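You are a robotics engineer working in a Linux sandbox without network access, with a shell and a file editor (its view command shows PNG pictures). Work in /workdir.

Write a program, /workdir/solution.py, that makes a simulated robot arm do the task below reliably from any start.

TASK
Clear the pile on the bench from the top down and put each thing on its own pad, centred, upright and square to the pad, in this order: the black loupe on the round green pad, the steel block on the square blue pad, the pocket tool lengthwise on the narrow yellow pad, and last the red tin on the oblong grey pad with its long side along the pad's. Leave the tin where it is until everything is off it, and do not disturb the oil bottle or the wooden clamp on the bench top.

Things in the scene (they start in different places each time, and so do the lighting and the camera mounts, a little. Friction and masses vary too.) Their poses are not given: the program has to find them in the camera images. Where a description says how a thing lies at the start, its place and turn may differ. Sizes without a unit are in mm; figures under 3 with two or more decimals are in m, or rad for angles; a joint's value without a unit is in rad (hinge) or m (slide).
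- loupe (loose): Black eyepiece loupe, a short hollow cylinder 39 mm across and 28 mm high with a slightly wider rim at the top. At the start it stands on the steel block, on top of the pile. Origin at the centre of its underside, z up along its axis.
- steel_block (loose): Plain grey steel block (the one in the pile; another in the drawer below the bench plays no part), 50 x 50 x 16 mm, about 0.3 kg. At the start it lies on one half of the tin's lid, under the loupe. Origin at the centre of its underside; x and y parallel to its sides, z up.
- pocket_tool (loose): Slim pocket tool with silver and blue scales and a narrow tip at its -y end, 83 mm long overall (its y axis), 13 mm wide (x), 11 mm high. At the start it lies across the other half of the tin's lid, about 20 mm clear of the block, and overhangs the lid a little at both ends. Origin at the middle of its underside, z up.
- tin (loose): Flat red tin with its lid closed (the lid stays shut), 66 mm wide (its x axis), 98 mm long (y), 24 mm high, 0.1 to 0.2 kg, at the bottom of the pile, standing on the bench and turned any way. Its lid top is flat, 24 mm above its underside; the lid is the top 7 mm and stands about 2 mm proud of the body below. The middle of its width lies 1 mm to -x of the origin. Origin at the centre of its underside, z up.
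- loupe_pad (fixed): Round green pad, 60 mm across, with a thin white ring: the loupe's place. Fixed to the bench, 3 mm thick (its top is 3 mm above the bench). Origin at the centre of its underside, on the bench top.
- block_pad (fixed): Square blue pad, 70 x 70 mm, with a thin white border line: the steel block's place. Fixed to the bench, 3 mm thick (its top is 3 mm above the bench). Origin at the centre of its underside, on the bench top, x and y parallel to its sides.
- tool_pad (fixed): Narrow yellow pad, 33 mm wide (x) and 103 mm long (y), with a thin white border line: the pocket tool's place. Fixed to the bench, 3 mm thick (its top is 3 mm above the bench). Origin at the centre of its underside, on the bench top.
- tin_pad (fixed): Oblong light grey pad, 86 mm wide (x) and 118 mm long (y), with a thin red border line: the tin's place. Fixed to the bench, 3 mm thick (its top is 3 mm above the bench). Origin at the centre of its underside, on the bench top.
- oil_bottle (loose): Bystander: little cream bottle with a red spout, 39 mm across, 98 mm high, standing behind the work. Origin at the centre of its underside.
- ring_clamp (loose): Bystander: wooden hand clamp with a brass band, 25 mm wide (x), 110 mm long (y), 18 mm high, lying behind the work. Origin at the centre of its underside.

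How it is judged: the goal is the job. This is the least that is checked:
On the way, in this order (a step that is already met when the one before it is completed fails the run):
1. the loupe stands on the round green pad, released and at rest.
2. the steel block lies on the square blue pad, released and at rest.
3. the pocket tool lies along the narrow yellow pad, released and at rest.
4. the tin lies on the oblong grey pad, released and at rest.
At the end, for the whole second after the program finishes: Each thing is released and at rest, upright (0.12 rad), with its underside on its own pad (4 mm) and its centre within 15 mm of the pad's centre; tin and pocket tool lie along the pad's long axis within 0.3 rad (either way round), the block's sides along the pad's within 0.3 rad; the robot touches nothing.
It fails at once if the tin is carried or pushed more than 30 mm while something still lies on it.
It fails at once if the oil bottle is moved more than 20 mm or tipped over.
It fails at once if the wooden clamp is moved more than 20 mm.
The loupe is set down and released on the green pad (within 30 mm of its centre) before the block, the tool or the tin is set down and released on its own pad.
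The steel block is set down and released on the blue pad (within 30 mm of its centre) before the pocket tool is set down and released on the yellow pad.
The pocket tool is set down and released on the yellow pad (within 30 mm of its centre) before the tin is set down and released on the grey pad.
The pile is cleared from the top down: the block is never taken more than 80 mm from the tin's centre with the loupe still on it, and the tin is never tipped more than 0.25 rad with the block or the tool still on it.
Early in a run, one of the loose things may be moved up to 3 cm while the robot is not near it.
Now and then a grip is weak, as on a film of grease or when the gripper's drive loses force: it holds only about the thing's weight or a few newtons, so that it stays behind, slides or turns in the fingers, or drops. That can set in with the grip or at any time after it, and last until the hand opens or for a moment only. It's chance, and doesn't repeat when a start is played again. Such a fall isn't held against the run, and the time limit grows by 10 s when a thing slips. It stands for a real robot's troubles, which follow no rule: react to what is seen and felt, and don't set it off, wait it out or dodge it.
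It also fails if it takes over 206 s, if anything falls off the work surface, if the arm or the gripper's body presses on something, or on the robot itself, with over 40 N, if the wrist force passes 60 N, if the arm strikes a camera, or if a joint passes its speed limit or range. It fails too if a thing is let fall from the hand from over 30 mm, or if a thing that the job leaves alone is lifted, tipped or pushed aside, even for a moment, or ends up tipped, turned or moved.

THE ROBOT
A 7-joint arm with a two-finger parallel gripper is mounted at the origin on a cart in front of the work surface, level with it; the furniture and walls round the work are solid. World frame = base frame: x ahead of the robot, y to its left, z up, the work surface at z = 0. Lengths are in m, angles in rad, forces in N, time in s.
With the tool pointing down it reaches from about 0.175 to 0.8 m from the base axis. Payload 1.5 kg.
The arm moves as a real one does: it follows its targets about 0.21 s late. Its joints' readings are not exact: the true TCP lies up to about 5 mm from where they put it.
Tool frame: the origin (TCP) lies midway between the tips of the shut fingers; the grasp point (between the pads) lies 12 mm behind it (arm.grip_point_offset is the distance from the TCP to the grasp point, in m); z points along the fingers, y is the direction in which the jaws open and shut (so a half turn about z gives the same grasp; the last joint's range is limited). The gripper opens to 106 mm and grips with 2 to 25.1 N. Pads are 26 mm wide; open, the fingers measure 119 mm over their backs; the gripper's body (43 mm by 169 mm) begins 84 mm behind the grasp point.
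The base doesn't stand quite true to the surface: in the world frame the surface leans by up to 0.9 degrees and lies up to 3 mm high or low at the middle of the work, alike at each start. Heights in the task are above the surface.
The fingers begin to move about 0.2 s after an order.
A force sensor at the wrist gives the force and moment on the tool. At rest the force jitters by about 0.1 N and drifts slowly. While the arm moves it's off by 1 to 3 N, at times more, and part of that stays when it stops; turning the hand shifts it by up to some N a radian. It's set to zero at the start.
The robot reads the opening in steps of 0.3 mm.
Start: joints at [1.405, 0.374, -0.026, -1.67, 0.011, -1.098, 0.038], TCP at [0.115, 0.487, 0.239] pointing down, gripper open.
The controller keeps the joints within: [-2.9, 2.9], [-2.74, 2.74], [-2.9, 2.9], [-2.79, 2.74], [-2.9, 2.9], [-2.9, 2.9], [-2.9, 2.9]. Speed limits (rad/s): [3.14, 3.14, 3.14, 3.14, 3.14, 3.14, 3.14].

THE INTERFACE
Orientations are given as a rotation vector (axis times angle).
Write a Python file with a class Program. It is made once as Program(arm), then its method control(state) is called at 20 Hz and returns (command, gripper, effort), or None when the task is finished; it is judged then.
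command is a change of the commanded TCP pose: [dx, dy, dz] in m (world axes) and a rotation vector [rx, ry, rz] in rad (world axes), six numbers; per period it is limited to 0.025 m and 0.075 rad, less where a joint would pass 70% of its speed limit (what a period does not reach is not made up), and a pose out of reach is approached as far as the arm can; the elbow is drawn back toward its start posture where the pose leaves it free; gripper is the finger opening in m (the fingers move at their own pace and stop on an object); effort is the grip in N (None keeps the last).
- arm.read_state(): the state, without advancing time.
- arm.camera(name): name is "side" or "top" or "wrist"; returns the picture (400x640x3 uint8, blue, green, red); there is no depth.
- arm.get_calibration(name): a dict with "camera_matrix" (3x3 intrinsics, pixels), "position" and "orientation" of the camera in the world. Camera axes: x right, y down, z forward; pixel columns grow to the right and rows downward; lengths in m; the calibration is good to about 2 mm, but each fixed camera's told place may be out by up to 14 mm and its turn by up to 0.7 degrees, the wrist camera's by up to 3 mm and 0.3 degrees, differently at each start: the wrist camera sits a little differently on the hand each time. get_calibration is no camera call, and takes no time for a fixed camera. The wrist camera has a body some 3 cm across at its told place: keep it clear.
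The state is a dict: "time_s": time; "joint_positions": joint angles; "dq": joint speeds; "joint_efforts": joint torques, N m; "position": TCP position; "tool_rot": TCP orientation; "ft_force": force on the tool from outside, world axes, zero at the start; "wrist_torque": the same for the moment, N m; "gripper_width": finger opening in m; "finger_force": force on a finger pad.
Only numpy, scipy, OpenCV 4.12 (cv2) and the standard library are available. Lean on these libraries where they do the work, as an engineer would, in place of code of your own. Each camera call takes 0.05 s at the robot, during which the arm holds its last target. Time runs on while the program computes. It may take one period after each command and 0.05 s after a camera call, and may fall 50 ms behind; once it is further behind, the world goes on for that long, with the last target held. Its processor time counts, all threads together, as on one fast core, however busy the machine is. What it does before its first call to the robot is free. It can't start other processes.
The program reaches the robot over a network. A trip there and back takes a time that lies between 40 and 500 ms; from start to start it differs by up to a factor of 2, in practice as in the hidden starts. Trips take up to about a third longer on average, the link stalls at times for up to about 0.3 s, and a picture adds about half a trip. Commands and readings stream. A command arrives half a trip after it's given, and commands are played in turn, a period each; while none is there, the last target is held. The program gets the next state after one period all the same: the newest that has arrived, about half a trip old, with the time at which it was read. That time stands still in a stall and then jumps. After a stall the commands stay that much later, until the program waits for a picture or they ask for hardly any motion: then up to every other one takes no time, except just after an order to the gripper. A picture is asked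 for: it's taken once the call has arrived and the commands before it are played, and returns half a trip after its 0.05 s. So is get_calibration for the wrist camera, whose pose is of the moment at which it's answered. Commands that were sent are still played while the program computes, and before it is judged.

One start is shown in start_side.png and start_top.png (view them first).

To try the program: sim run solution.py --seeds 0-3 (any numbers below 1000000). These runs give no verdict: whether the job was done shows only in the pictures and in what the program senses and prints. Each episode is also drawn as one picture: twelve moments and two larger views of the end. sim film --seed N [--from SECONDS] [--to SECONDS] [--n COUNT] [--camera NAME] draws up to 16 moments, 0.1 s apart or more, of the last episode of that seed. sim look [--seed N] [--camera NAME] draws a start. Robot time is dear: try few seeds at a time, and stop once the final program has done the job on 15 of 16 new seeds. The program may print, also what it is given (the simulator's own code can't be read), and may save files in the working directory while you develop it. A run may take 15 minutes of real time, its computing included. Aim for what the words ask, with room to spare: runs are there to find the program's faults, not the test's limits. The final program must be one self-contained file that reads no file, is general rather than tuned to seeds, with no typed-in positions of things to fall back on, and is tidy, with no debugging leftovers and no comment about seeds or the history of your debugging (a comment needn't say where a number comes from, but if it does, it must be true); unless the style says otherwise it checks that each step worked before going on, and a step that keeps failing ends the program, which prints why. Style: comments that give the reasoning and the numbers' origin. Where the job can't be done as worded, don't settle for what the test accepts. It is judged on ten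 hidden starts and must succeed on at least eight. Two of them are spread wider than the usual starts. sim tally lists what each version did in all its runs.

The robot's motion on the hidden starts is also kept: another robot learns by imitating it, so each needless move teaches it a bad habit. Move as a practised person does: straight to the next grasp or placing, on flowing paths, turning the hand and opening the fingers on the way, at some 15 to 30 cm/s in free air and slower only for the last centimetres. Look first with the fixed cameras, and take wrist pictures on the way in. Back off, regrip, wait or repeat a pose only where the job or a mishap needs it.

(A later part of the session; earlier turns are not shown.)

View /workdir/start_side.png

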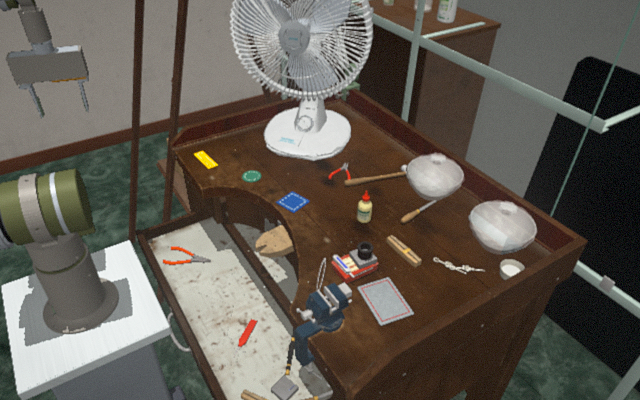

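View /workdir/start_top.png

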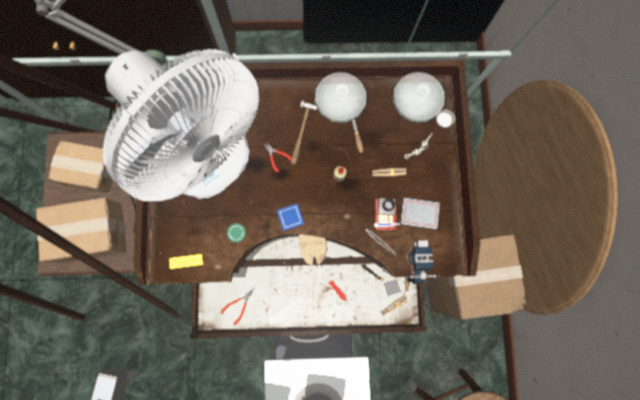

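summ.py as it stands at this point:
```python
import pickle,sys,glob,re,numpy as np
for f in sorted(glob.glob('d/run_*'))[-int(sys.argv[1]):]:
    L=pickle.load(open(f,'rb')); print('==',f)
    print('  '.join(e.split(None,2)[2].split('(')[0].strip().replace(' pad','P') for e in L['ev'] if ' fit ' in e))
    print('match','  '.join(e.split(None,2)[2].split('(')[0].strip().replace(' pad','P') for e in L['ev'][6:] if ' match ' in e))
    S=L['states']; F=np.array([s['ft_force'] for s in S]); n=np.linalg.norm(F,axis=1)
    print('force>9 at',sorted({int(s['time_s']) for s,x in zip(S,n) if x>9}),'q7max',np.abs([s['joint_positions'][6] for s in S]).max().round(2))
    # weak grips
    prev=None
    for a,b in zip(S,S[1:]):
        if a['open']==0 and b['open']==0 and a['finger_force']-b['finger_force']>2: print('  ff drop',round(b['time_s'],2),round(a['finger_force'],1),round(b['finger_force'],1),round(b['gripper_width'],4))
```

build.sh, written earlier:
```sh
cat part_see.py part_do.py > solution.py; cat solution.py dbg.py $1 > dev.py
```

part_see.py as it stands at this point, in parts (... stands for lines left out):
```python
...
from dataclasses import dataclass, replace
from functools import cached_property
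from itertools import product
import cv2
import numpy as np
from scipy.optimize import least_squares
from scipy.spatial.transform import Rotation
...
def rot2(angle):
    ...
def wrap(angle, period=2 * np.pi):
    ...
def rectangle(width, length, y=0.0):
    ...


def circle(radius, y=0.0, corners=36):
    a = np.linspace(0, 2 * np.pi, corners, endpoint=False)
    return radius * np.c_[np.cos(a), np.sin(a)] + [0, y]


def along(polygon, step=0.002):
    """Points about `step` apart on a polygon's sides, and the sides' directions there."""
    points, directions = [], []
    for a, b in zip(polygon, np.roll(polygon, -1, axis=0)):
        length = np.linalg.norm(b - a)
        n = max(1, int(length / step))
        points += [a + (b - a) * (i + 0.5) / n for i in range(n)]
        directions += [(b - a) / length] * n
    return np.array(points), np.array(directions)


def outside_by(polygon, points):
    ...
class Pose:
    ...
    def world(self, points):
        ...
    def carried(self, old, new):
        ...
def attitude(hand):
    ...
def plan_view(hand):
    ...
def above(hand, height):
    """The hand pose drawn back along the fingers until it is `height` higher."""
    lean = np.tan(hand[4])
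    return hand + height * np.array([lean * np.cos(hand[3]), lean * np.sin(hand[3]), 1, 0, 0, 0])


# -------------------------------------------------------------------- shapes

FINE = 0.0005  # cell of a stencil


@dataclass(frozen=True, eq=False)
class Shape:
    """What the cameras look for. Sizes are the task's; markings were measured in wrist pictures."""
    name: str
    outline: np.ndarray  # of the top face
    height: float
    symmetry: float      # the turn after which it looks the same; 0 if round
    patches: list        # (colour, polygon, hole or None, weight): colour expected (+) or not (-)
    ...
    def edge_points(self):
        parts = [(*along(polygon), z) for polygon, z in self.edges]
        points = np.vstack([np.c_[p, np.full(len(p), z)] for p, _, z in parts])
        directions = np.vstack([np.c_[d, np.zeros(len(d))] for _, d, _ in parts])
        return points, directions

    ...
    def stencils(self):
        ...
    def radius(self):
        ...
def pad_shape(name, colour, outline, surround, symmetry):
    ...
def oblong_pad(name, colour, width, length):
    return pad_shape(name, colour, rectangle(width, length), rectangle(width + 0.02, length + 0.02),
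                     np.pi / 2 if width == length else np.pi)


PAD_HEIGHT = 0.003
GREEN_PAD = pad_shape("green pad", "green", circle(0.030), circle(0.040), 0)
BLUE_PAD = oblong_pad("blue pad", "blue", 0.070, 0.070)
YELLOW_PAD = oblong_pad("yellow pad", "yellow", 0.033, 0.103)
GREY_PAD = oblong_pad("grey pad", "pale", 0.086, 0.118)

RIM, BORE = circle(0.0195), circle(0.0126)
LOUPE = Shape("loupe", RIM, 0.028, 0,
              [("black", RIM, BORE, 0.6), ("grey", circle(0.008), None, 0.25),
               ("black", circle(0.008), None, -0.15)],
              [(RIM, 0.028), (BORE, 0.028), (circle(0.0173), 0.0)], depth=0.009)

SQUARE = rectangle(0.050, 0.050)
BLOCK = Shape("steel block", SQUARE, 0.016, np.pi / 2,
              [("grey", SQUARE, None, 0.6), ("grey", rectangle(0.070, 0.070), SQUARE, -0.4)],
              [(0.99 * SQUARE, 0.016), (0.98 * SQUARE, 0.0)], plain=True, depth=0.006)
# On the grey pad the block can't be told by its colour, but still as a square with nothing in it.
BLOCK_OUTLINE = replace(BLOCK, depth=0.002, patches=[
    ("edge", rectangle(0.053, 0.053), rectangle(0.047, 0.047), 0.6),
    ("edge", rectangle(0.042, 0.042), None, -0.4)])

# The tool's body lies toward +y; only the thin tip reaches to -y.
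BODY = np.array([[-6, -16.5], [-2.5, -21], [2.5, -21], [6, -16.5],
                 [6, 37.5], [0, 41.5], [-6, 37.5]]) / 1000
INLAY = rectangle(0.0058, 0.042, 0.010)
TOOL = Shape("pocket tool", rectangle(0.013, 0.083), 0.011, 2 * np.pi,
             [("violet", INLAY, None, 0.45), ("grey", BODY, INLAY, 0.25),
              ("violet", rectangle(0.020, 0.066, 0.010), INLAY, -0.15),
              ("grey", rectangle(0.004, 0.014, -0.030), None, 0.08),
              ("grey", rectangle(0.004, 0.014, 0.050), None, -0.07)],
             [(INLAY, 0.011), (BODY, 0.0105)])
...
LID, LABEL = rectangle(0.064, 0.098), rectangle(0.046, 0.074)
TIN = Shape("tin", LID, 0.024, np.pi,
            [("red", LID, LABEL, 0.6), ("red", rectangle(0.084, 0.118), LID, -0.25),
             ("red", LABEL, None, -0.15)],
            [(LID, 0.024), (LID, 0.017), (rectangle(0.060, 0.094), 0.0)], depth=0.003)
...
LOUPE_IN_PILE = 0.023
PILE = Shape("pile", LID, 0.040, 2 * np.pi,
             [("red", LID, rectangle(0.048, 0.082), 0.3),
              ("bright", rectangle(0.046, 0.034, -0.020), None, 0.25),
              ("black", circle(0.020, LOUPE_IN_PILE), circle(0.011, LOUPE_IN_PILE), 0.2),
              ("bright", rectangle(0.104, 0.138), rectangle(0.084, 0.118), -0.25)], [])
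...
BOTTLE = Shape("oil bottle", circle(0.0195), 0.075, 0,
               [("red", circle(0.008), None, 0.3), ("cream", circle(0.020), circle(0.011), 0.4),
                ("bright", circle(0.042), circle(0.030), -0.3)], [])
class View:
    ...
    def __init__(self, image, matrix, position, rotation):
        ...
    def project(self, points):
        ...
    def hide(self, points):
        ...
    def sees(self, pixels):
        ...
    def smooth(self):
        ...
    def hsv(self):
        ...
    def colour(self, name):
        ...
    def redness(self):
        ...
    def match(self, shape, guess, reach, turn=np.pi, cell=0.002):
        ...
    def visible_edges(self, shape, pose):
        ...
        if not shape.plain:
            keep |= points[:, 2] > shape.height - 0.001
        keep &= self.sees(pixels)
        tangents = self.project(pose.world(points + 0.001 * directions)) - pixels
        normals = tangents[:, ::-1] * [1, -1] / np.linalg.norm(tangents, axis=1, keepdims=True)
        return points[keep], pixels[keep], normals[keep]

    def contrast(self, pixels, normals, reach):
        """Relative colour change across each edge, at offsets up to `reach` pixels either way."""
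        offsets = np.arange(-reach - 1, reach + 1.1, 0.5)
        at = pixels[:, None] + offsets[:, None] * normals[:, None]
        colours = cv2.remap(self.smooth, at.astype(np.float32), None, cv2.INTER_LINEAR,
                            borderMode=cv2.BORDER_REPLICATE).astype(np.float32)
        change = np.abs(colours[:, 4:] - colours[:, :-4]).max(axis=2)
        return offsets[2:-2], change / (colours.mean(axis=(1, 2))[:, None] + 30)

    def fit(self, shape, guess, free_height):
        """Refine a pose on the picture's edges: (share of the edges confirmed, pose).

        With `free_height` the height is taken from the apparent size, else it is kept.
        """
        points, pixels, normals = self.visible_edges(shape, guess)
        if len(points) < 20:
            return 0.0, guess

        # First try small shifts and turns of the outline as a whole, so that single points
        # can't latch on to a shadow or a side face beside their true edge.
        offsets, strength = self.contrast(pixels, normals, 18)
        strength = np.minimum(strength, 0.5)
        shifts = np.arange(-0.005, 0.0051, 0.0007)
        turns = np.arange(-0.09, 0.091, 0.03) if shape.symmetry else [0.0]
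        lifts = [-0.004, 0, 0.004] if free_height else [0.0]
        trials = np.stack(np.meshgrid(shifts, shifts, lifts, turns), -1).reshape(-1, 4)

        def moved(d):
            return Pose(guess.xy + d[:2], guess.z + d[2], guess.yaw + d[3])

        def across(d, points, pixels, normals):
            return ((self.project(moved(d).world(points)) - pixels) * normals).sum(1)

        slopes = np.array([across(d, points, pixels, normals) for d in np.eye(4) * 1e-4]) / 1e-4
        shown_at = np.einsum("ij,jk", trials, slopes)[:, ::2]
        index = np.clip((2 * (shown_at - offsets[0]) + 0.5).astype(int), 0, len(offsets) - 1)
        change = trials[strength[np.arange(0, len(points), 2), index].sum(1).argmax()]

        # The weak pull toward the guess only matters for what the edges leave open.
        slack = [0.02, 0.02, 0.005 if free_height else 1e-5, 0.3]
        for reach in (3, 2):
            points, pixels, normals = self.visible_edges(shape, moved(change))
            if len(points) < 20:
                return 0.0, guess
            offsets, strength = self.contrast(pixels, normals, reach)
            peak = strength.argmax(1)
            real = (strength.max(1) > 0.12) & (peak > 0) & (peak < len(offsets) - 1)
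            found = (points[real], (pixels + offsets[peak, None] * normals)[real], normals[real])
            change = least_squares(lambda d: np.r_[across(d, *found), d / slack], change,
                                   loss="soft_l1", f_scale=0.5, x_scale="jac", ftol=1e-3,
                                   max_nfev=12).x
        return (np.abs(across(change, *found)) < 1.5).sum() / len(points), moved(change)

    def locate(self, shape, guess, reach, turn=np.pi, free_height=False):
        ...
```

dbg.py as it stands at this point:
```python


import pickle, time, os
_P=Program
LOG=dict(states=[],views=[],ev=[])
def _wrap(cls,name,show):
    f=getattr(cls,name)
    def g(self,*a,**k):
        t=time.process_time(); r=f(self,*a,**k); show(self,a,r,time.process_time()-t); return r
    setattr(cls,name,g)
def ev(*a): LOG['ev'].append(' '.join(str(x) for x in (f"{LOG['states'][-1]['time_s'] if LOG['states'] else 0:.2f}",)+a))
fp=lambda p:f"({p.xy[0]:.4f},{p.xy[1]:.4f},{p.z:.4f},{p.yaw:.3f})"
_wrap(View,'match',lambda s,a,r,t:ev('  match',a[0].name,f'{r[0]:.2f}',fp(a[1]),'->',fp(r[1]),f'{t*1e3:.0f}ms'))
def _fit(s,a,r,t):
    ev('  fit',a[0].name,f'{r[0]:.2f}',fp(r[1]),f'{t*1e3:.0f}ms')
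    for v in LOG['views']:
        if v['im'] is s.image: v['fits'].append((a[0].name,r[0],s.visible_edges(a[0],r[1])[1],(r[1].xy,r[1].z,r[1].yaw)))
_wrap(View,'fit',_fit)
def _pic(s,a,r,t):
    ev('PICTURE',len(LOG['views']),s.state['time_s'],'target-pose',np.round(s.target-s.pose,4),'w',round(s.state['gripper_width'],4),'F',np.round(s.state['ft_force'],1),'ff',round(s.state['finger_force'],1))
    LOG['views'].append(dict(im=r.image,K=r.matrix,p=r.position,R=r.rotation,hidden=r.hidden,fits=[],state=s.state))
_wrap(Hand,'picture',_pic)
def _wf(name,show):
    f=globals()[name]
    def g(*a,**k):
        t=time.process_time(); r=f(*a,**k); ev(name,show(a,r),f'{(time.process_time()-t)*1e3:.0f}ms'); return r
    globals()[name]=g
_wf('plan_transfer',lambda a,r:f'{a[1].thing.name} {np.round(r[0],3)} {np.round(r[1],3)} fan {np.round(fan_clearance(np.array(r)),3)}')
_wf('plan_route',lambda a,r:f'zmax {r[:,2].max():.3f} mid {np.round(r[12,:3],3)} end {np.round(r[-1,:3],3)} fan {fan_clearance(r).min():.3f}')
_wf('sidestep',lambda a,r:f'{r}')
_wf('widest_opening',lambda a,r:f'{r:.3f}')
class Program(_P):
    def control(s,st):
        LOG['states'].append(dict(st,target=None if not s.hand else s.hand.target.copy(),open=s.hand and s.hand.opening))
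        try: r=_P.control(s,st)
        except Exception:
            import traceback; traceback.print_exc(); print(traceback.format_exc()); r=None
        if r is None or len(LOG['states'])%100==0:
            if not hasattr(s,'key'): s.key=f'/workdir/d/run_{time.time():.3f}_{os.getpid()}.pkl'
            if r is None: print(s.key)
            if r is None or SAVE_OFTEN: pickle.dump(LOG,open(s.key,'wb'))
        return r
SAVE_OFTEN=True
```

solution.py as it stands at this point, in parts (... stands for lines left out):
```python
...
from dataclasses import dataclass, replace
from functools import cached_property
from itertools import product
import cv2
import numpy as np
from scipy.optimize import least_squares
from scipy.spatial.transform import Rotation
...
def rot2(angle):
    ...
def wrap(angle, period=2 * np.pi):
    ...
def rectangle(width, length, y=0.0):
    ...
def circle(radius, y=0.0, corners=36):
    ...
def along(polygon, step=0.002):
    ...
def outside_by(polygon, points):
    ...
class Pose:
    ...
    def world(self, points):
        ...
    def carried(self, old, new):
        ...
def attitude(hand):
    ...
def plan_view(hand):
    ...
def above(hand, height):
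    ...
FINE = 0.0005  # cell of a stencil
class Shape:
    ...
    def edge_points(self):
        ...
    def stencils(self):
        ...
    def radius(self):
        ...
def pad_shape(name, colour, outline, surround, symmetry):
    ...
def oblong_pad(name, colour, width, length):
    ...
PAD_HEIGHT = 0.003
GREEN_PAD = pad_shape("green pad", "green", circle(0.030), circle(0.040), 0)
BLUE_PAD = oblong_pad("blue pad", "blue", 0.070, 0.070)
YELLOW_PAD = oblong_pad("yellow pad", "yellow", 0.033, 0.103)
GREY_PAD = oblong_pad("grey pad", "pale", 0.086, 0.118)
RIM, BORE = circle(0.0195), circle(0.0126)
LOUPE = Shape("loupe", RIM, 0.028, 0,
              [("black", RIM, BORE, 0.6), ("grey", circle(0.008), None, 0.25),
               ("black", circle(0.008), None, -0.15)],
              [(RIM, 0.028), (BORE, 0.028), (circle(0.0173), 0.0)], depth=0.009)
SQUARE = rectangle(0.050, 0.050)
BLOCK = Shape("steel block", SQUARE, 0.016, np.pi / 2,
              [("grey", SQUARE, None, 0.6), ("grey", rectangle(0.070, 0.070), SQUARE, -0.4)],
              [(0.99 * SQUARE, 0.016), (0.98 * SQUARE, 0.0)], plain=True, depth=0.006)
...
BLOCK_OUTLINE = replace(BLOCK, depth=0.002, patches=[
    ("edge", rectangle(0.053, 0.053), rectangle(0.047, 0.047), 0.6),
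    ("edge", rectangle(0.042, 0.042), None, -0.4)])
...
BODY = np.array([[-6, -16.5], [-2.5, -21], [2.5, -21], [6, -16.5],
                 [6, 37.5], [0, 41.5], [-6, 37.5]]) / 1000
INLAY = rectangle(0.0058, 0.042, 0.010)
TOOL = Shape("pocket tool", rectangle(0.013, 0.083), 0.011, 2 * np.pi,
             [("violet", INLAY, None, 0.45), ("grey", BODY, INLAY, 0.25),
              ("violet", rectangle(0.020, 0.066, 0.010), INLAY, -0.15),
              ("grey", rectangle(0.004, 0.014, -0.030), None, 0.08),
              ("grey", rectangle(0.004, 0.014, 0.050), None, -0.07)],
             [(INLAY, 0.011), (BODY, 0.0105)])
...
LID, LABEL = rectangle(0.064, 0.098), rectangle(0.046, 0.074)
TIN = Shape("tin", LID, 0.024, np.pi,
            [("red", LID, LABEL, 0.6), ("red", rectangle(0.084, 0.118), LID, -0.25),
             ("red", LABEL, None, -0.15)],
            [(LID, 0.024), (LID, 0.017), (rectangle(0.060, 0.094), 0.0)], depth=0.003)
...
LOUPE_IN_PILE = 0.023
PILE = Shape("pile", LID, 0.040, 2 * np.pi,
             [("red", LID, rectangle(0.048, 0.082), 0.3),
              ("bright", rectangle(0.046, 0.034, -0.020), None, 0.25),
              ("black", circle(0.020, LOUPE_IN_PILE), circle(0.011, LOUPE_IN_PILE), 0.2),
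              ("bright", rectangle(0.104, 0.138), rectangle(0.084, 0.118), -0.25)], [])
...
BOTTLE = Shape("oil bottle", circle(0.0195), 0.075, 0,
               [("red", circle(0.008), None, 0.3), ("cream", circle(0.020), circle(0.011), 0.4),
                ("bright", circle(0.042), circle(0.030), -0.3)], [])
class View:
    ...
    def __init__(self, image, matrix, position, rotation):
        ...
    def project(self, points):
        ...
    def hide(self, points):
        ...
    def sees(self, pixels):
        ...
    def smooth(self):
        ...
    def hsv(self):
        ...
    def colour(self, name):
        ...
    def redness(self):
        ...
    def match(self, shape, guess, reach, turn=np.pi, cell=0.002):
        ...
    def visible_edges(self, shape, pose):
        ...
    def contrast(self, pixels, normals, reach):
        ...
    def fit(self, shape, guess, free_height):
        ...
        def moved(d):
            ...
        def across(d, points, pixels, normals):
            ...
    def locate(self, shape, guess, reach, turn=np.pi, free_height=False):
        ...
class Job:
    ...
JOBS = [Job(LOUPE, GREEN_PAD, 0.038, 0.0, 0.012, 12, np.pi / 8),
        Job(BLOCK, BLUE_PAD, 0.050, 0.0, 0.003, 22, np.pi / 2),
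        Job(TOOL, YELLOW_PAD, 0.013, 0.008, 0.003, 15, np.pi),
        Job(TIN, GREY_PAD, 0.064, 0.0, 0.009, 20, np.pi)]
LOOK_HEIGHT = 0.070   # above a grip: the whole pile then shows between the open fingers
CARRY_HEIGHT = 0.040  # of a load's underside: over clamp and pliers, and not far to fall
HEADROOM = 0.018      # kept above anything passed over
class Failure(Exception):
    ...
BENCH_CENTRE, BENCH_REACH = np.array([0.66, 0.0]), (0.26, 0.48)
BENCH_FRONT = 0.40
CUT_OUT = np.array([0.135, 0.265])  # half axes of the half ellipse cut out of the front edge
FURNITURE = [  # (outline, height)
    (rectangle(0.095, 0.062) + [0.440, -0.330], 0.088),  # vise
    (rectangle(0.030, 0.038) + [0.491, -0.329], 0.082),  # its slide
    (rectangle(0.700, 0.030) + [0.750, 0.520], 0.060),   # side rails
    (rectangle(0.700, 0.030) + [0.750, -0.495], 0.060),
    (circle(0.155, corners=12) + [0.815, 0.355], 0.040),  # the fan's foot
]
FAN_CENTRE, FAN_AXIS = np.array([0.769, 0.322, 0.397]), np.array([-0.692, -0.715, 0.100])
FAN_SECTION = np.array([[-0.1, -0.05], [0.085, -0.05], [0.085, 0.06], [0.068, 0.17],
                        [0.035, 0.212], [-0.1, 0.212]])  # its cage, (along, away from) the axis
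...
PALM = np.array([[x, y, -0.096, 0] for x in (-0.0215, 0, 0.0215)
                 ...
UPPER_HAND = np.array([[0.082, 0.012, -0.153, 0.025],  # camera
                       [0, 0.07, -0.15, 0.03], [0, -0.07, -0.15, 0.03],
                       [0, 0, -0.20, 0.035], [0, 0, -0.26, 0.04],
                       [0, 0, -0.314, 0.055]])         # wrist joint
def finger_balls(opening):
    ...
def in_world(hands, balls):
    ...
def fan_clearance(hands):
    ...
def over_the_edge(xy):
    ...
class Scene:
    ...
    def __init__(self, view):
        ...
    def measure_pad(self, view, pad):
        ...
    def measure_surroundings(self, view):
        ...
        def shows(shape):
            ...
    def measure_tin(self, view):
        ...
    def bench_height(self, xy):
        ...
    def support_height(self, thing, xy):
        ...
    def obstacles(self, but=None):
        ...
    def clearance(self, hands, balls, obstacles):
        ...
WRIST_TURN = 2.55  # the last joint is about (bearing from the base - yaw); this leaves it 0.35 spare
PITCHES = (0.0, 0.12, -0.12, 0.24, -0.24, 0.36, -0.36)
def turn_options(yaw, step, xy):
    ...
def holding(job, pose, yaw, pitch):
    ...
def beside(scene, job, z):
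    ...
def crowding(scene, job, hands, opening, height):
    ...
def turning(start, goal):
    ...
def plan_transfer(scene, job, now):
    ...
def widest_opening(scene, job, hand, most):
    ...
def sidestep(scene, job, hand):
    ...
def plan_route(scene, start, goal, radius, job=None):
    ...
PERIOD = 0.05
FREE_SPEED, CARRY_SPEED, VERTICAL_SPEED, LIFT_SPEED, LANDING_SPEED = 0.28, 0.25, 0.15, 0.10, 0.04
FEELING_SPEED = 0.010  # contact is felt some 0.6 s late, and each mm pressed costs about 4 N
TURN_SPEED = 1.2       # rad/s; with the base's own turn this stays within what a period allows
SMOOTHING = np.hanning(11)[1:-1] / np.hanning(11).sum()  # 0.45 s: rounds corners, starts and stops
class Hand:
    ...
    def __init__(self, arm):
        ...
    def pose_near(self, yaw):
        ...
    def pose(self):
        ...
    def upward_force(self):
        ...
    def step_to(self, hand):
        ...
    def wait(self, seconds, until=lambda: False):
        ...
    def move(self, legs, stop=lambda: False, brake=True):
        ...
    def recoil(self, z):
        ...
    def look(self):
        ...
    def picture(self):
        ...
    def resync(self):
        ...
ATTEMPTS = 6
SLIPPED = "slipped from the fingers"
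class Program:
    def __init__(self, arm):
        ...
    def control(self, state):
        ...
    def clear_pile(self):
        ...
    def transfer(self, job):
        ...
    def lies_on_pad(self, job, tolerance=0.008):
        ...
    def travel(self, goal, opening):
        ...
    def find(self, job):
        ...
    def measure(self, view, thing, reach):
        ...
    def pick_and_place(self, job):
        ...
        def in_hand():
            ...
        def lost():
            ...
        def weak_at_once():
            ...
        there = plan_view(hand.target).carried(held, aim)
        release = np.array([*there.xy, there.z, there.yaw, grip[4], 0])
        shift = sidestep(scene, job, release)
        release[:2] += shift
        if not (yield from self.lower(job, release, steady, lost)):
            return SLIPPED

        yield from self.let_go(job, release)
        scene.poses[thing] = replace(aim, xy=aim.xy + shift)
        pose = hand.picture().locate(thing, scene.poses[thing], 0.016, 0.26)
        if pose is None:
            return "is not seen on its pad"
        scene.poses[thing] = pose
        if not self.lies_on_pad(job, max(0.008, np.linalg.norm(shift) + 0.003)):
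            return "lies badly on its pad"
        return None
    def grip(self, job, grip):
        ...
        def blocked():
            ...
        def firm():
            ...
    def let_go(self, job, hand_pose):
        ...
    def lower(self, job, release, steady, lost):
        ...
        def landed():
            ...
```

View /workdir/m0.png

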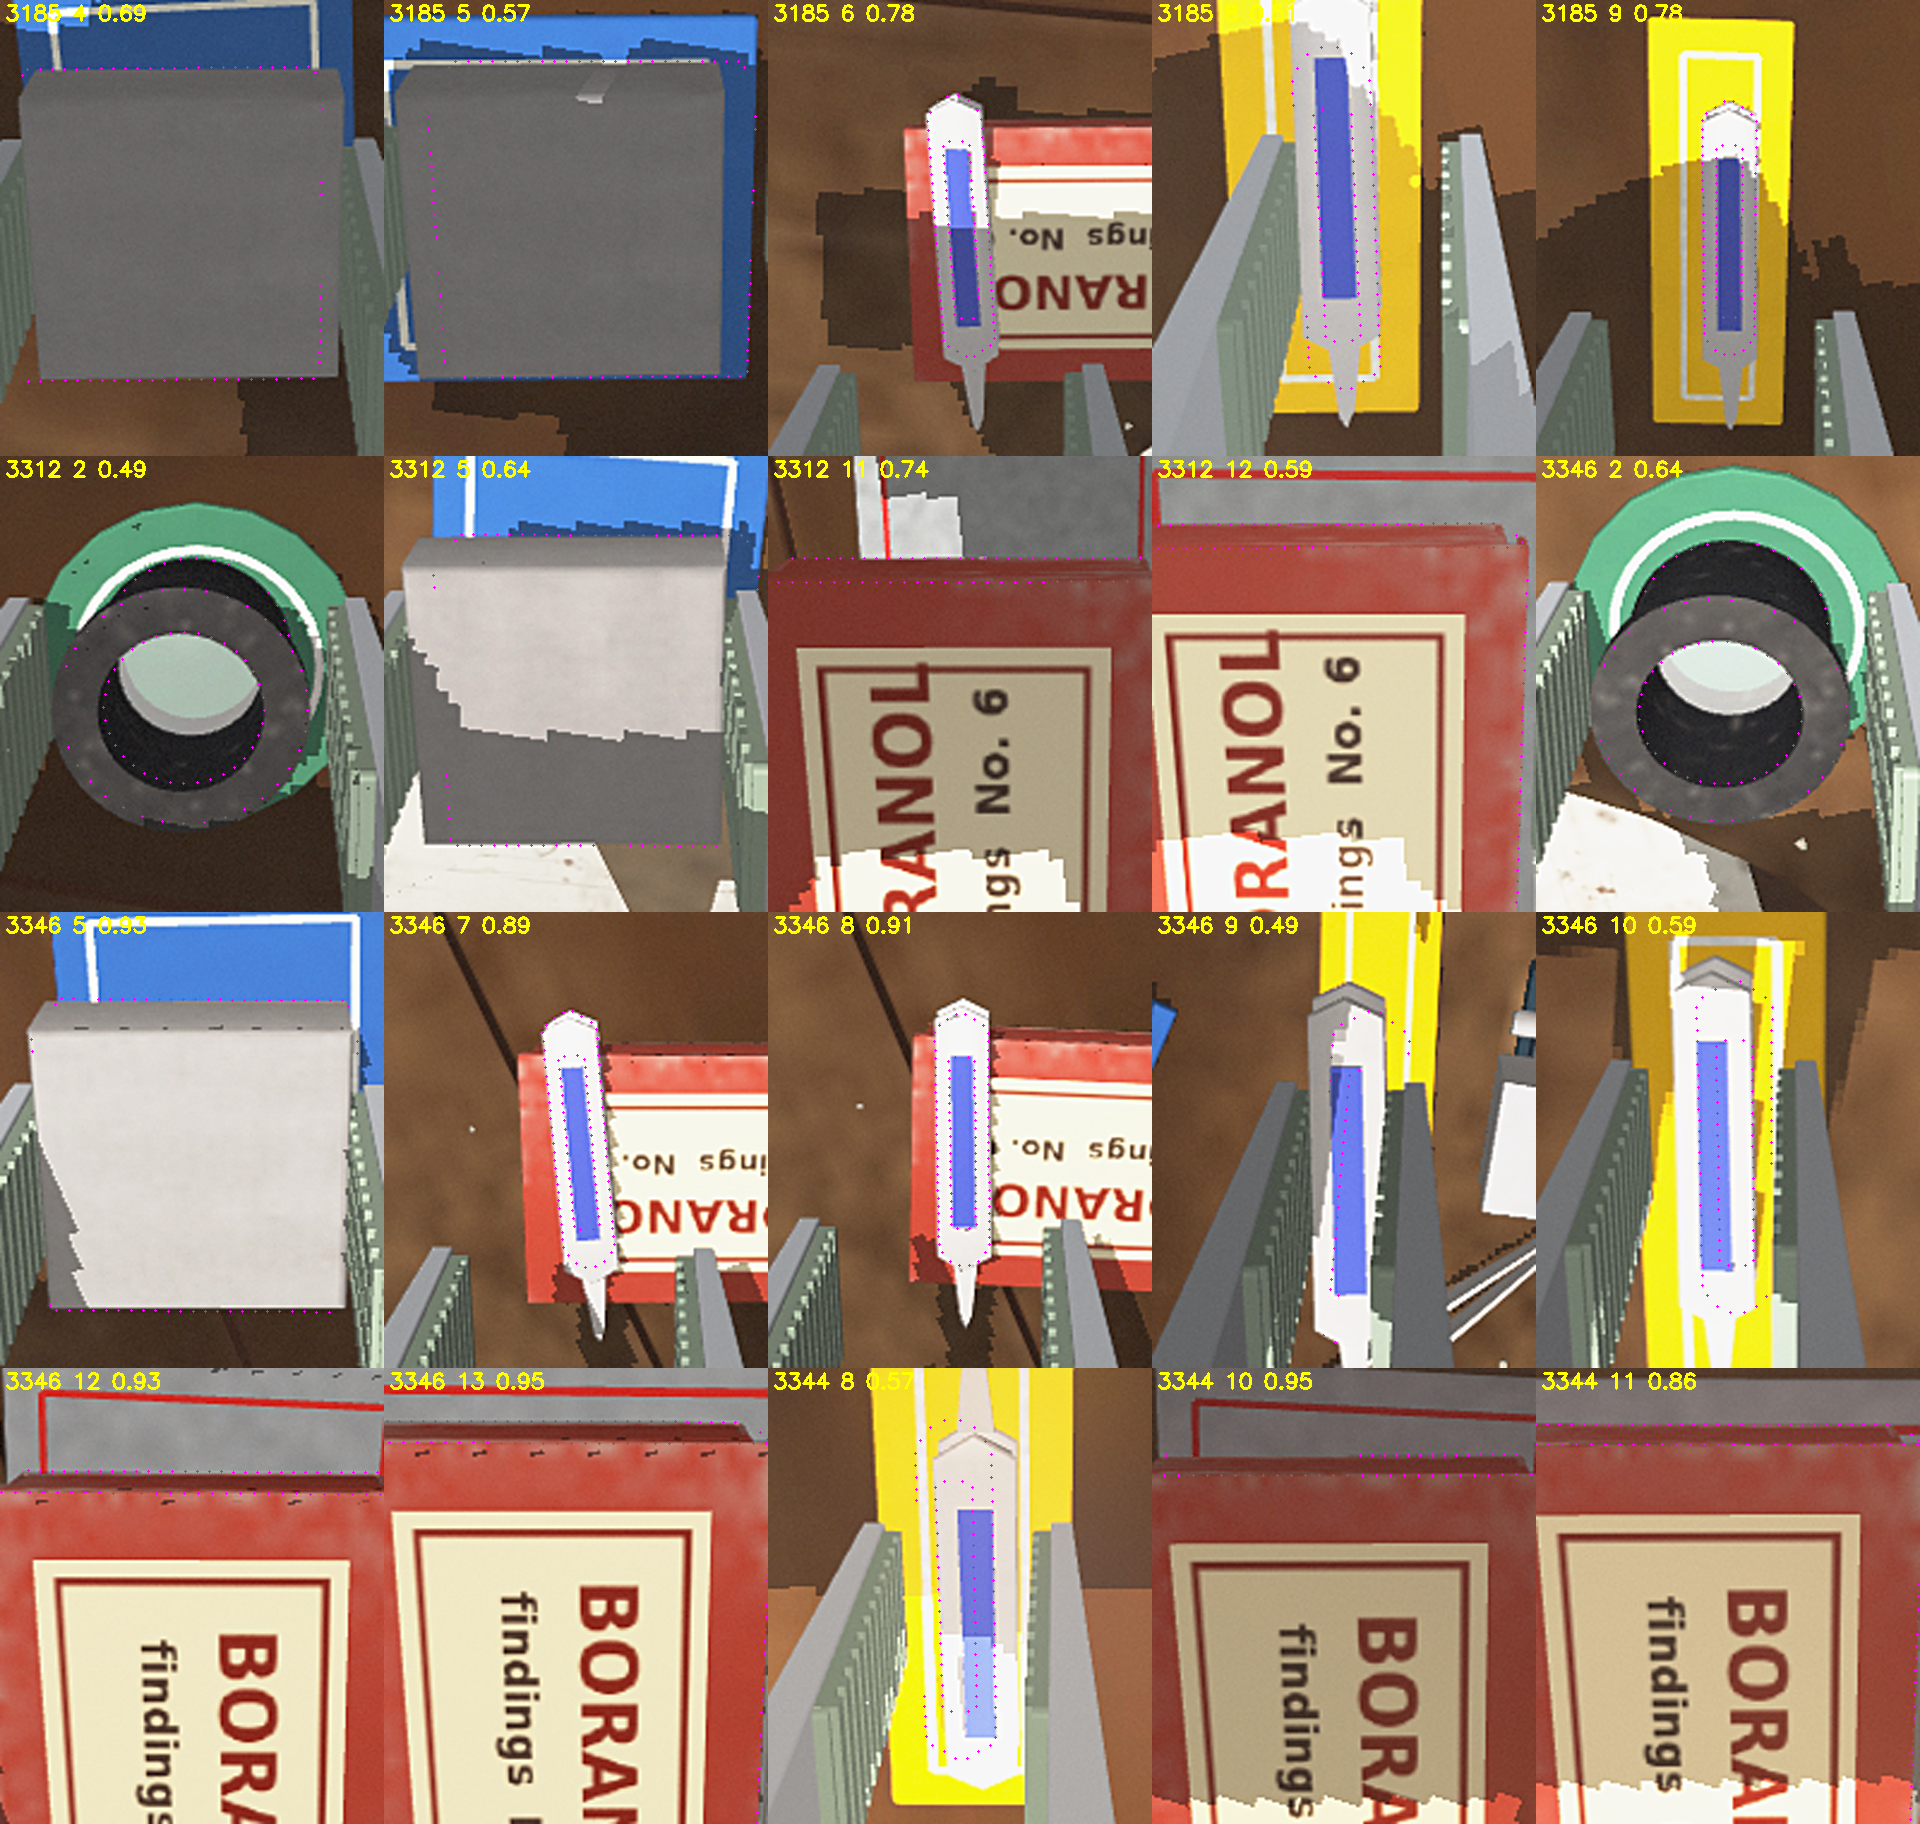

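```bash
cd /workdir; cat > ed.py <<'E'
class F:
    def __init__(s,p): s.p=p; s.s=open(p).read()
    def rep(s,a,b):
        assert a in s.s,a
        s.s=s.s.replace(a,b)
    def between(s,a,b,new):
        i=s.s.index(a); j=s.s.index(b,i) if b else len(s.s); s.s=s.s[:i]+new+s.s[j:]
    def save(s): open(s.p,'w').write(s.s)
E
python3 - <<'E'
from ed import F
f=F('part_see.py')
f.rep("[(INLAY, 0.011), (BODY, 0.0105)]","[(INLAY, 0.011)]")
f.rep("parts = [(*along(polygon), z)","parts = [(*along(polygon, np.ptp(polygon) / 40), z)")
f.rep("def along(polygon, step=0.002)","def along(polygon, step)")
f.rep('''    ("edge", rectangle(0.053, 0.053), rectangle(0.047, 0.047), 0.6),
    ("edge", rectangle(0.042, 0.042), None, -0.4)])''','''    ("grey", SQUARE, None, 0.2), ("edge", rectangle(0.053, 0.053), rectangle(0.047, 0.047), 0.5),
    ("edge", rectangle(0.042, 0.042), None, -0.3)])''')
f.rep("    patches: list        # (colour, polygon, hole or None, weight): colour expected (+) or not (-)","    patches: list        # (colour, polygon, hole or None, weight: + if expected), its own colour first")
f.between("    def contrast(","    def fit(",'''    @staticmethod
    def profiles(image, pixels, normals, reach):
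        """Offsets up to `reach` pixels across each edge, and the image 1 pixel before and after."""
        offsets = np.arange(-reach - 1, reach + 1.1, 0.5)
        at = (pixels[:, None] + offsets[:, None] * normals[:, None]).astype(np.float32)
        values = cv2.remap(image, at, None, cv2.INTER_LINEAR, borderMode=cv2.BORDER_REPLICATE)
        return offsets[2:-2], values[:, :-4].astype(np.float32), values[:, 4:].astype(np.float32)

    def contrast(self, pixels, normals, reach):
        """Change of colour across each edge, relative to the light there, at each offset."""
        offsets, before, after = self.profiles(self.smooth, pixels, normals, reach)
        return offsets, np.abs(after - before).max(axis=2) / (after.mean(axis=(1, 2))[:, None] + 30)

''')
f.rep('''        # can't latch on to a shadow or a side face beside their true edge.
''','''        # can't latch on to a shadow or a pad's border. Edges of its own colour count the most.
''')
f.rep('''        strength = np.minimum(strength, 0.5)
''','''        _, before, after = self.profiles(self.colour(shape.patches[0][0]), pixels, normals, 18)
        strength = np.minimum(strength, 0.3) * (0.5 + cv2.blur(np.abs(after - before), (5, 1)))
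''')
f.save()
E
sh build.sh; python3 t_fit.py
```

View /workdir/m0.png

```text
3185 4 steel block [0.639 0.655 0.003 0.004] was 0.34
3185 6 pocket tool [0.458 1.    0.001 0.01 ] was 0.54
3185 7 pocket tool [0.37  0.958 0.001 0.003] was 0.7
3312 2 loupe [0.955 0.508 0.001 0.001] was 0.46
3312 11 tin [0.551 0.707 0.002 0.003] was 0.84
3312 12 tin [0.461 0.584 0.002 0.003] was 0.62
3346 2 loupe [0.903 0.686 0.001 0.013] was 0.36
3346 5 steel block [0.655 0.989 0.001 0.005] was 0.65
3346 8 pocket tool [0.659 1.    0.001 0.003] was 0.89
3346 10 pocket tool [0.583 0.844 0.001 0.003] was 0.62
3346 12 tin [0.56  0.925 0.002 0.003] was 0.85
3346 13 tin [0.598 0.915 0.001 0.003] was 0.91
3344 8 pocket tool [0.7   1.    0.    0.005] was 0.56
3344 10 tin [0.563 0.938 0.001 0.003] was 0.88
3344 11 tin [0.581 0.583 0.003 0.   ] was 0.75
loupe 16 min [0.644 0.508 0.    0.   ] med [0.899 0.925 0.001 0.   ] max [0.978 0.991 0.003 0.013]
steel block 16 min [0.611 0.653 0.    0.   ] med [0.727 0.894 0.002 0.   ] max [0.86  0.989 0.003 0.005]
pocket tool 19 min [0.362 0.844 0.    0.   ] med [0.584 0.979 0.001 0.   ] max [0.72  1.    0.003 0.01 ]
tin 29 min [0.231 0.583 0.    0.   ] med [0.554 0.812 0.001 0.   ] max [0.782 0.985 0.006 0.003]
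green pad 6 min [0.268 0.967 0.001 0.   ] med [0.441 0.993 0.001 0.   ] max [0.757 1.    0.002 0.   ]
blue pad 5 min [0.303 0.95  0.    0.   ] med [0.346 0.988 0.001 0.   ] max [0.368 1.    0.002 0.   ]
yellow pad 7 min [0.337 0.977 0.    0.   ] med [0.389 1.    0.001 0.   ] max [0.816 1.    0.006 0.   ]
grey pad 6 min [0.197 1.    0.001 0.   ] med [0.233 1.    0.005 0.   ] max [0.87  1.    0.008 0.   ]
```

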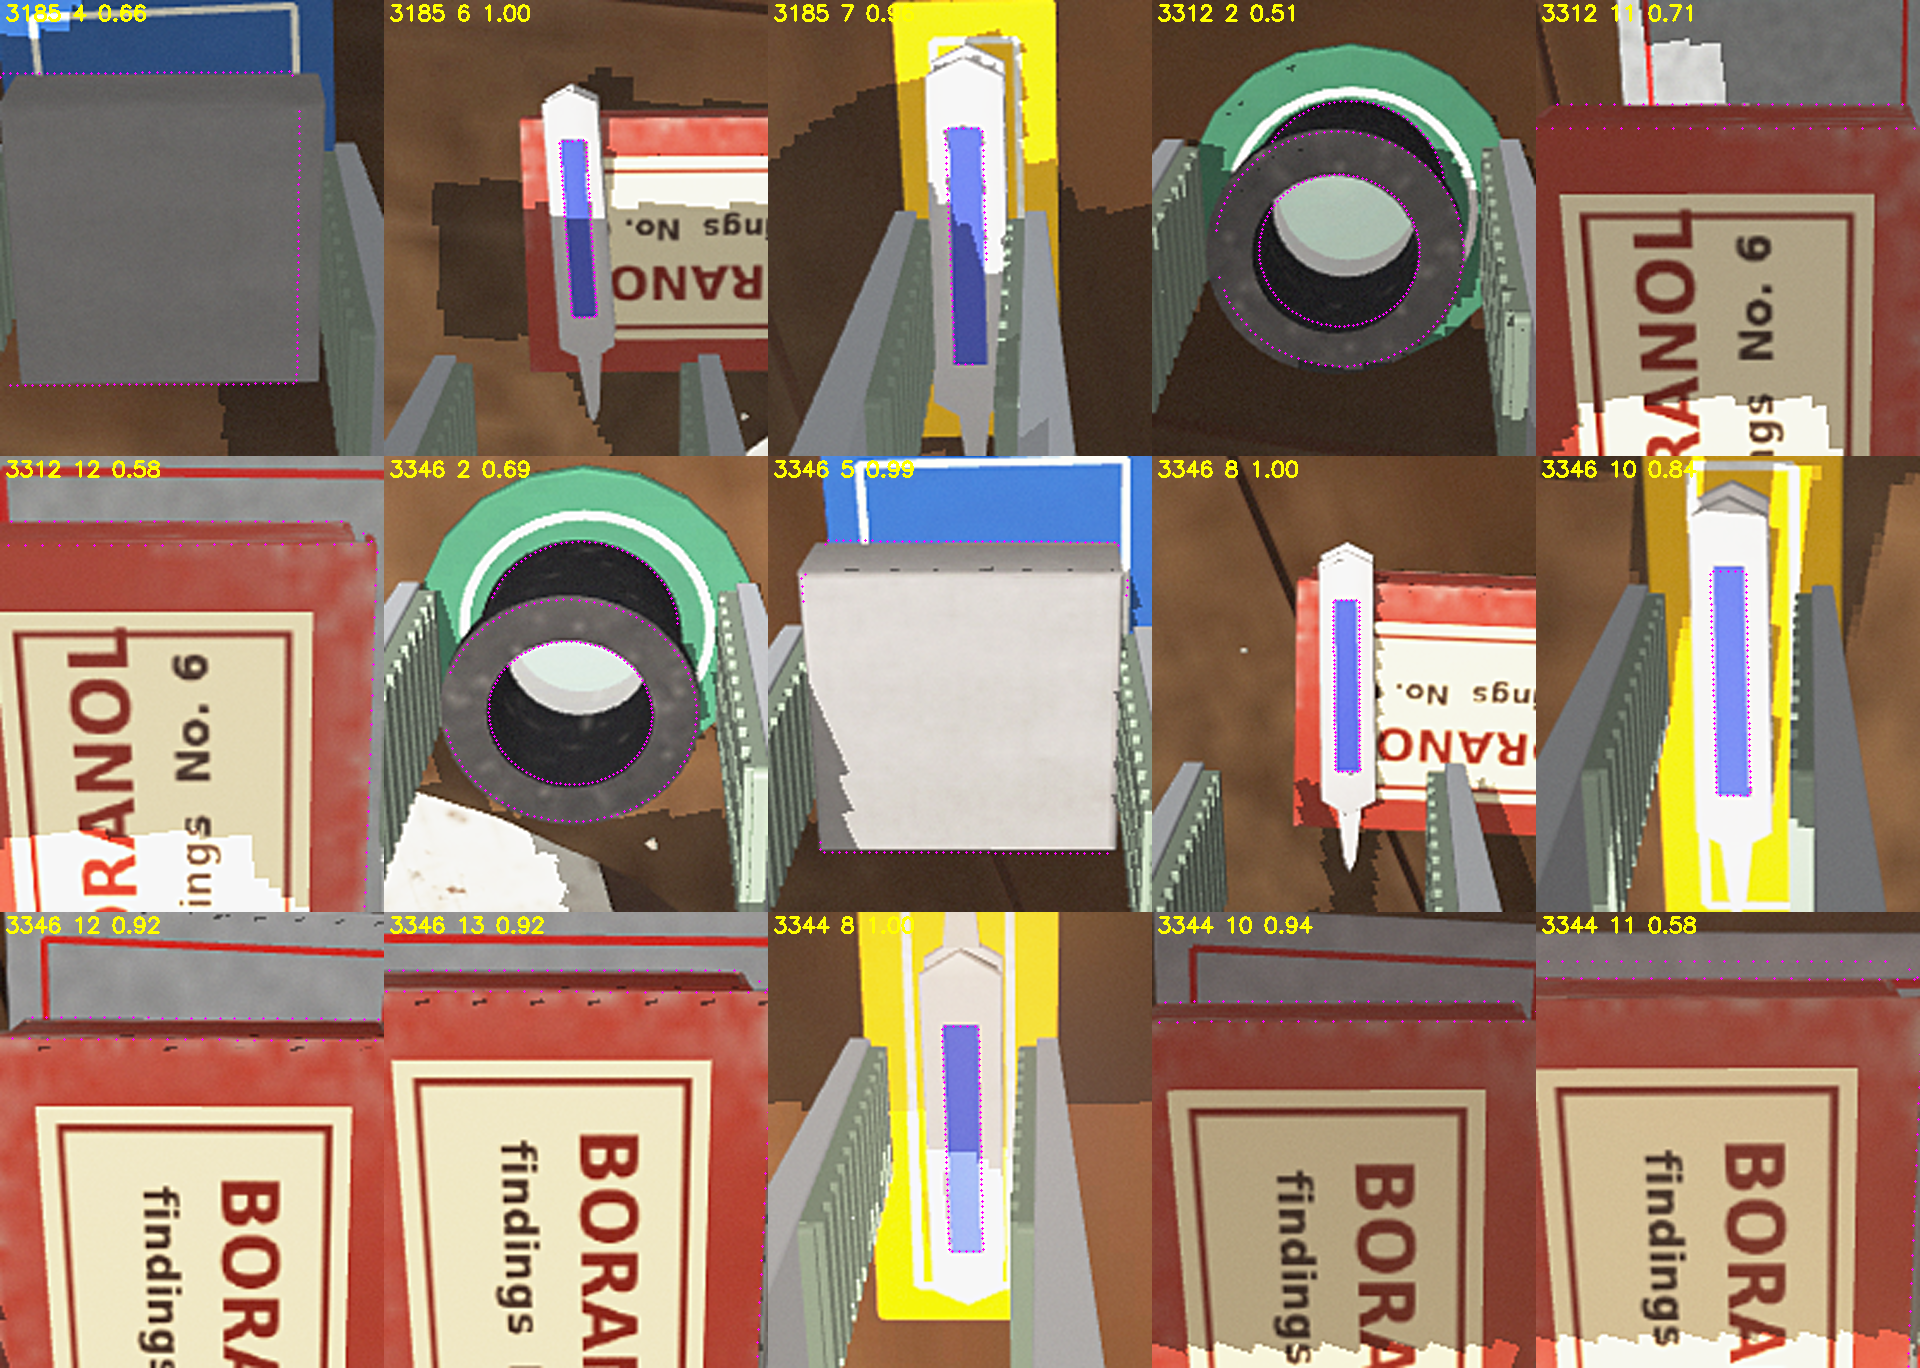

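```bash
cd /workdir; python3 - <<'E'
from ed import F
f=F('part_do.py')
f.rep('''        yield from self.let_go(job, release)
        scene.poses[thing] = replace(aim, xy=aim.xy + shift)
''','''        scene.poses[thing] = Pose(aim.xy + shift, in_hand().z if steady else aim.z, aim.yaw)
        yield from self.let_go(job, release)
''')
f.save()
E
sed -i "s/if r is None or len(LOG\['states'\])%100==0:/if r is None:/" dbg.py
sh build.sh; time sim run dev.py --seeds 8-13; python3 summ.py 6
```

```text
seed 8: ran (45.88 s, 0.71 s of it while the program computed)
  peaks (forces smoothed over 0.04 s; joint_speed as a share of its limit): {'wrist_N': 15.82, 'joint_speed': 0.4}
  printed:
    Done: all four things were seen lying on their pads.
    /workdir/d/run_1799222214.521_3704.pkl
seed 9: ran (46.64 s, 0.63 s of it while the program computed)
  peaks (forces smoothed over 0.04 s; joint_speed as a share of its limit): {'wrist_N': 14.97, 'joint_speed': 0.35}
  printed:
    Done: all four things were seen lying on their pads.
    /workdir/d/run_1799222202.749_3701.pkl
seed 10: ran (49.91 s, 0.42 s of it while the program computed)
  peaks (forces smoothed over 0.04 s; joint_speed as a share of its limit): {'wrist_N': 11.32, 'joint_speed': 0.44}
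  printed:
    The tin slipped from the fingers; looking for it again.
    Done: all four things were seen lying on their pads.
    /workdir/d/run_1799222213.674_3703.pkl
seed 11: ran (54.13 s, 0.76 s of it while the program computed)
  peaks (forces smoothed over 0.04 s; joint_speed as a share of its limit): {'wrist_N': 15.29, 'joint_speed': 0.4}
  printed:
    The tin slipped from the fingers; looking for it again.
    Done: all four things were seen lying on their pads.
    /workdir/d/run_1799222228.090_3705.pkl
seed 12: ran (44.78 s, 0.61 s of it while the program computed)
  peaks (forces smoothed over 0.04 s; joint_speed as a share of its limit): {'wrist_N': 18.13, 'joint_speed': 0.32}
  printed:
    The loupe is not seen on its pad; looking for it again.
    Done: all four things were seen lying on their pads.
    /workdir/d/run_1799222367.214_3748.pkl
seed 13: ran (42.99 s, 0.42 s of it while the program computed)
  peaks (forces smoothed over 0.04 s; joint_speed as a share of its limit): {'wrist_N': 13.5, 'joint_speed': 0.52}
  printed:
    Done: all four things were seen lying on their pads.
    /workdir/d/run_1799222348.225_3756.pkl
seed 8 drawn, picture: /workdir/pics/film_13_8.png
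seed 9 drawn, picture: /workdir/pics/film_13_9.png
seed 10 drawn, picture: /workdir/pics/film_13_10.png
seed 11 drawn, picture: /workdir/pics/film_13_11.png
seed 12 drawn, picture: /workdir/pics/film_13_12.png
seed 13 drawn, picture: /workdir/pics/film_13_13.png
6 run
== d/run_1799222202.749_3701.pkl
greenP 1.00  greenP 1.00  greenP 1.00  tin 0.57  tin 0.60  loupe 0.83  loupe 0.86  loupe 0.99  loupe 0.99  greenP 1.00  greenP 1.00  greenP 1.00  loupe 0.93  loupe 0.94  yellowP 1.00  yellowP 1.00  yellowP 1.00  tin 0.76  tin 0.76  steel block 0.97  steel block 0.96  steel block 0.96  steel block 0.97  blueP 1.00  blueP 1.00  blueP 1.00  steel block 0.69  steel block 0.98  tin 0.89  tin 0.88  pocket tool 1.00  pocket tool 1.00  pocket tool 0.93  pocket tool 0.88  yellowP 1.00  yellowP 1.00  yellowP 1.00  pocket tool 1.00  pocket tool 0.99  tin 0.92  tin 0.92  tin 0.98  tin 0.98  greyP 1.00  greyP 1.00  greyP 1.00  tin 1.00  tin 1.00
match greenP 0.84  tin 0.36  loupe 0.92  loupe 0.71  greenP 0.44  loupe 0.64  yellowP 0.68  tin 0.24  steel block 0.82  steel block 0.58  blueP 0.28  steel block 0.68  tin 0.52  pocket tool 0.48  pocket tool 0.39  yellowP 0.45  pocket tool 0.63  tin 0.78  tin 0.47  greyP 0.17  tin 0.55
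force>9 at [11, 31] q7max 2.32
== d/run_1799222213.674_3703.pkl
tin 0.84  tin 0.35  loupe 0.95  loupe 0.95  loupe 0.79  loupe 0.81  greenP 1.00  greenP 1.00  greenP 1.00  loupe 0.72  loupe 0.69  tin 0.76  tin 0.82  steel block 0.93  steel block 0.93  steel block 0.70  steel block 0.71  blueP 1.00  blueP 0.89  blueP 1.00  steel block 0.95  steel block 0.96  tin 0.93  tin 0.92  pocket tool 1.00  pocket tool 1.00  pocket tool 1.00  pocket tool 0.93  yellowP 1.00  yellowP 1.00  yellowP 1.00  pocket tool 1.00  pocket tool 1.00  tin 0.82  tin 0.75  tin 0.86  tin 0.89  tin 0.73  tin 0.75  greyP 1.00  greyP 1.00  greyP 1.00  tin 0.86  tin 0.88
match tin 0.24  loupe 0.96  loupe 0.73  greenP 0.36  loupe 0.88  tin 0.26  steel block 0.80  steel block 0.65  blueP 0.40  steel block 0.72  tin 0.63  pocket tool 0.66  pocket tool 0.43  yellowP 0.30  pocket tool 0.68  tin 0.75  tin 0.72  tin 0.56  greyP 0.20  tin 0.59
force>9 at [18, 19, 46] q7max 1.82
  ff drop 38.34 20.0 5.8 0.0642
  ff drop 39.0 5.5 0.0 0.0548
== d/run_1799222214.521_3704.pkl
tin 0.94  tin 0.59  loupe 0.92  loupe 0.93  loupe 0.92  loupe 0.92  greenP 1.00  greenP 1.00  loupe 0.89  loupe 0.90  yellowP 1.00  yellowP 0.45  yellowP 1.00  tin 0.75  tin 0.76  steel block 0.96  steel block 0.97  steel block 0.96  steel block 0.96  blueP 1.00  blueP 1.00  blueP 1.00  steel block 0.97  steel block 0.97  tin 0.91  tin 0.91  pocket tool 1.00  pocket tool 1.00  pocket tool 1.00  pocket tool 1.00  yellowP 1.00  yellowP 1.00  yellowP 1.00  pocket tool 1.00  pocket tool 1.00  tin 0.79  tin 0.78  tin 0.98  tin 0.97  greyP 1.00  greyP 1.00  greyP 1.00  tin 0.90  tin 0.90
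match tin 0.35  loupe 1.00  loupe 0.80  greenP 0.53  loupe 0.88  yellowP 0.70  tin 0.34  steel block 0.87  steel block 0.65  blueP 0.32  steel block 0.70  tin 0.61  pocket tool 0.55  pocket tool 0.40  yellowP 0.31  pocket tool 0.67  tin 0.77  tin 0.50  greyP 0.25  tin 0.54
force>9 at [12, 22, 32] q7max 1.61
== d/run_1799222228.090_3705.pkl
yellowP 1.00  yellowP 1.00  tin 0.80  loupe 0.95  loupe 0.94  loupe 0.93  loupe 0.94  greenP 1.00  greenP 1.00  greenP 1.00  loupe 0.93  loupe 0.94  tin 0.85  tin 0.86  steel block 0.95  steel block 0.95  steel block 0.98  steel block 0.98  blueP 1.00  blueP 1.00  blueP 1.00  steel block 0.80  steel block 0.87  tin 0.93  tin 0.93  pocket tool 1.00  pocket tool 1.00  pocket tool 1.00  pocket tool 0.83  yellowP 0.75  yellowP 1.00  yellowP 1.00  pocket tool 0.76  pocket tool 0.71  tin 0.75  tin 0.80  tin 0.90  tin 0.88  tin 0.82  tin 0.84  greyP 1.00  greyP 1.00  greyP 1.00  tin 0.58  tin 0.81
match yellowP 0.79  tin 0.34  loupe 0.94  loupe 0.84  greenP 0.45  loupe 0.94  tin 0.28  steel block 0.88  steel block 0.65  blueP 0.33  steel block 0.70  tin 0.64  pocket tool 0.65  pocket tool 0.42  yellowP 0.30  pocket tool 0.63  tin 0.78  tin 0.77  tin 0.58  greyP 0.19  tin 0.62
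force>9 at [35, 36, 41, 50] q7max 2.2
  ff drop 41.11 20.0 11.5 0.0642
  ff drop 41.16 11.5 8.9 0.0642
  ff drop 41.98 9.8 0.0 0.0429
== d/run_1799222348.225_3756.pkl
tin 0.76  tin 0.46  loupe 0.87  loupe 0.90  loupe 0.91  loupe 0.91  greenP 1.00  greenP 0.15  greenP 1.00  loupe 0.92  loupe 0.90  greyP 1.00  greyP 1.00  greyP 1.00  tin 0.69  tin 0.69  steel block 0.90  steel block 0.88  steel block 0.99  steel block 0.98  blueP 1.00  blueP 1.00  blueP 1.00  steel block 0.86  steel block 0.91  tin 0.94  tin 0.92  pocket tool 1.00  pocket tool 1.00  pocket tool 1.00  pocket tool 1.00  yellowP 1.00  yellowP 0.86  yellowP 1.00  pocket tool 1.00  pocket tool 0.88  tin 0.84  tin 0.83  tin 1.00  tin 1.00  greyP 1.00  greyP 1.00  tin 0.99  tin 1.00
match tin 0.23  loupe 1.00  loupe 0.87  greenP 0.31  loupe 0.96  greyP 0.78  tin 0.36  steel block 0.89  steel block 0.68  blueP 0.34  steel block 0.75  tin 0.64  pocket tool 0.72  pocket tool 0.36  yellowP 0.33  pocket tool 0.68  tin 0.75  tin 0.47  greyP 0.23  tin 0.54
force>9 at [9, 19, 29] q7max 2.1
== d/run_1799222367.214_3748.pkl
blueP 1.00  blueP 1.00  blueP 1.00  tin 0.79  tin 0.79  loupe 0.95  loupe 0.95  loupe 0.97  loupe 0.97  greenP 1.00  greenP 1.00  greenP 1.00  loupe 0.43  loupe 0.41  loupe 0.93  loupe 0.93  loupe 0.94  yellowP 1.00  yellowP 0.50  yellowP 1.00  tin 0.78  tin 0.78  steel block 0.96  steel block 0.98  steel block 0.98  steel block 0.83  blueP 1.00  blueP 1.00  blueP 1.00  steel block 0.75  steel block 0.75  tin 0.94  tin 0.94  pocket tool 1.00  pocket tool 1.00  pocket tool 1.00  pocket tool 1.00  yellowP 1.00  yellowP 1.00  yellowP 1.00  pocket tool 1.00  pocket tool 1.00  tin 0.89  tin 0.89  tin 0.97  tin 0.97  greyP 1.00  greyP 0.87  greyP 1.00  tin 0.87  tin 0.87
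match blueP 0.82  tin 0.24  loupe 0.97  loupe 0.83  greenP 0.45  loupe 0.89  loupe 0.89  yellowP 0.78  tin 0.29  steel block 0.88  steel block 0.63  blueP 0.38  steel block 0.73  tin 0.60  pocket tool 0.62  pocket tool 0.47  yellowP 0.34  pocket tool 0.71  tin 0.77  tin 0.55  greyP 0.24  tin 0.59
force>9 at [12, 32, 41] q7max 1.83
  ff drop 7.14 12.0 7.8 0.0379

real	5m52.281s
user	0m0.078s
sys	0m0.021s
```

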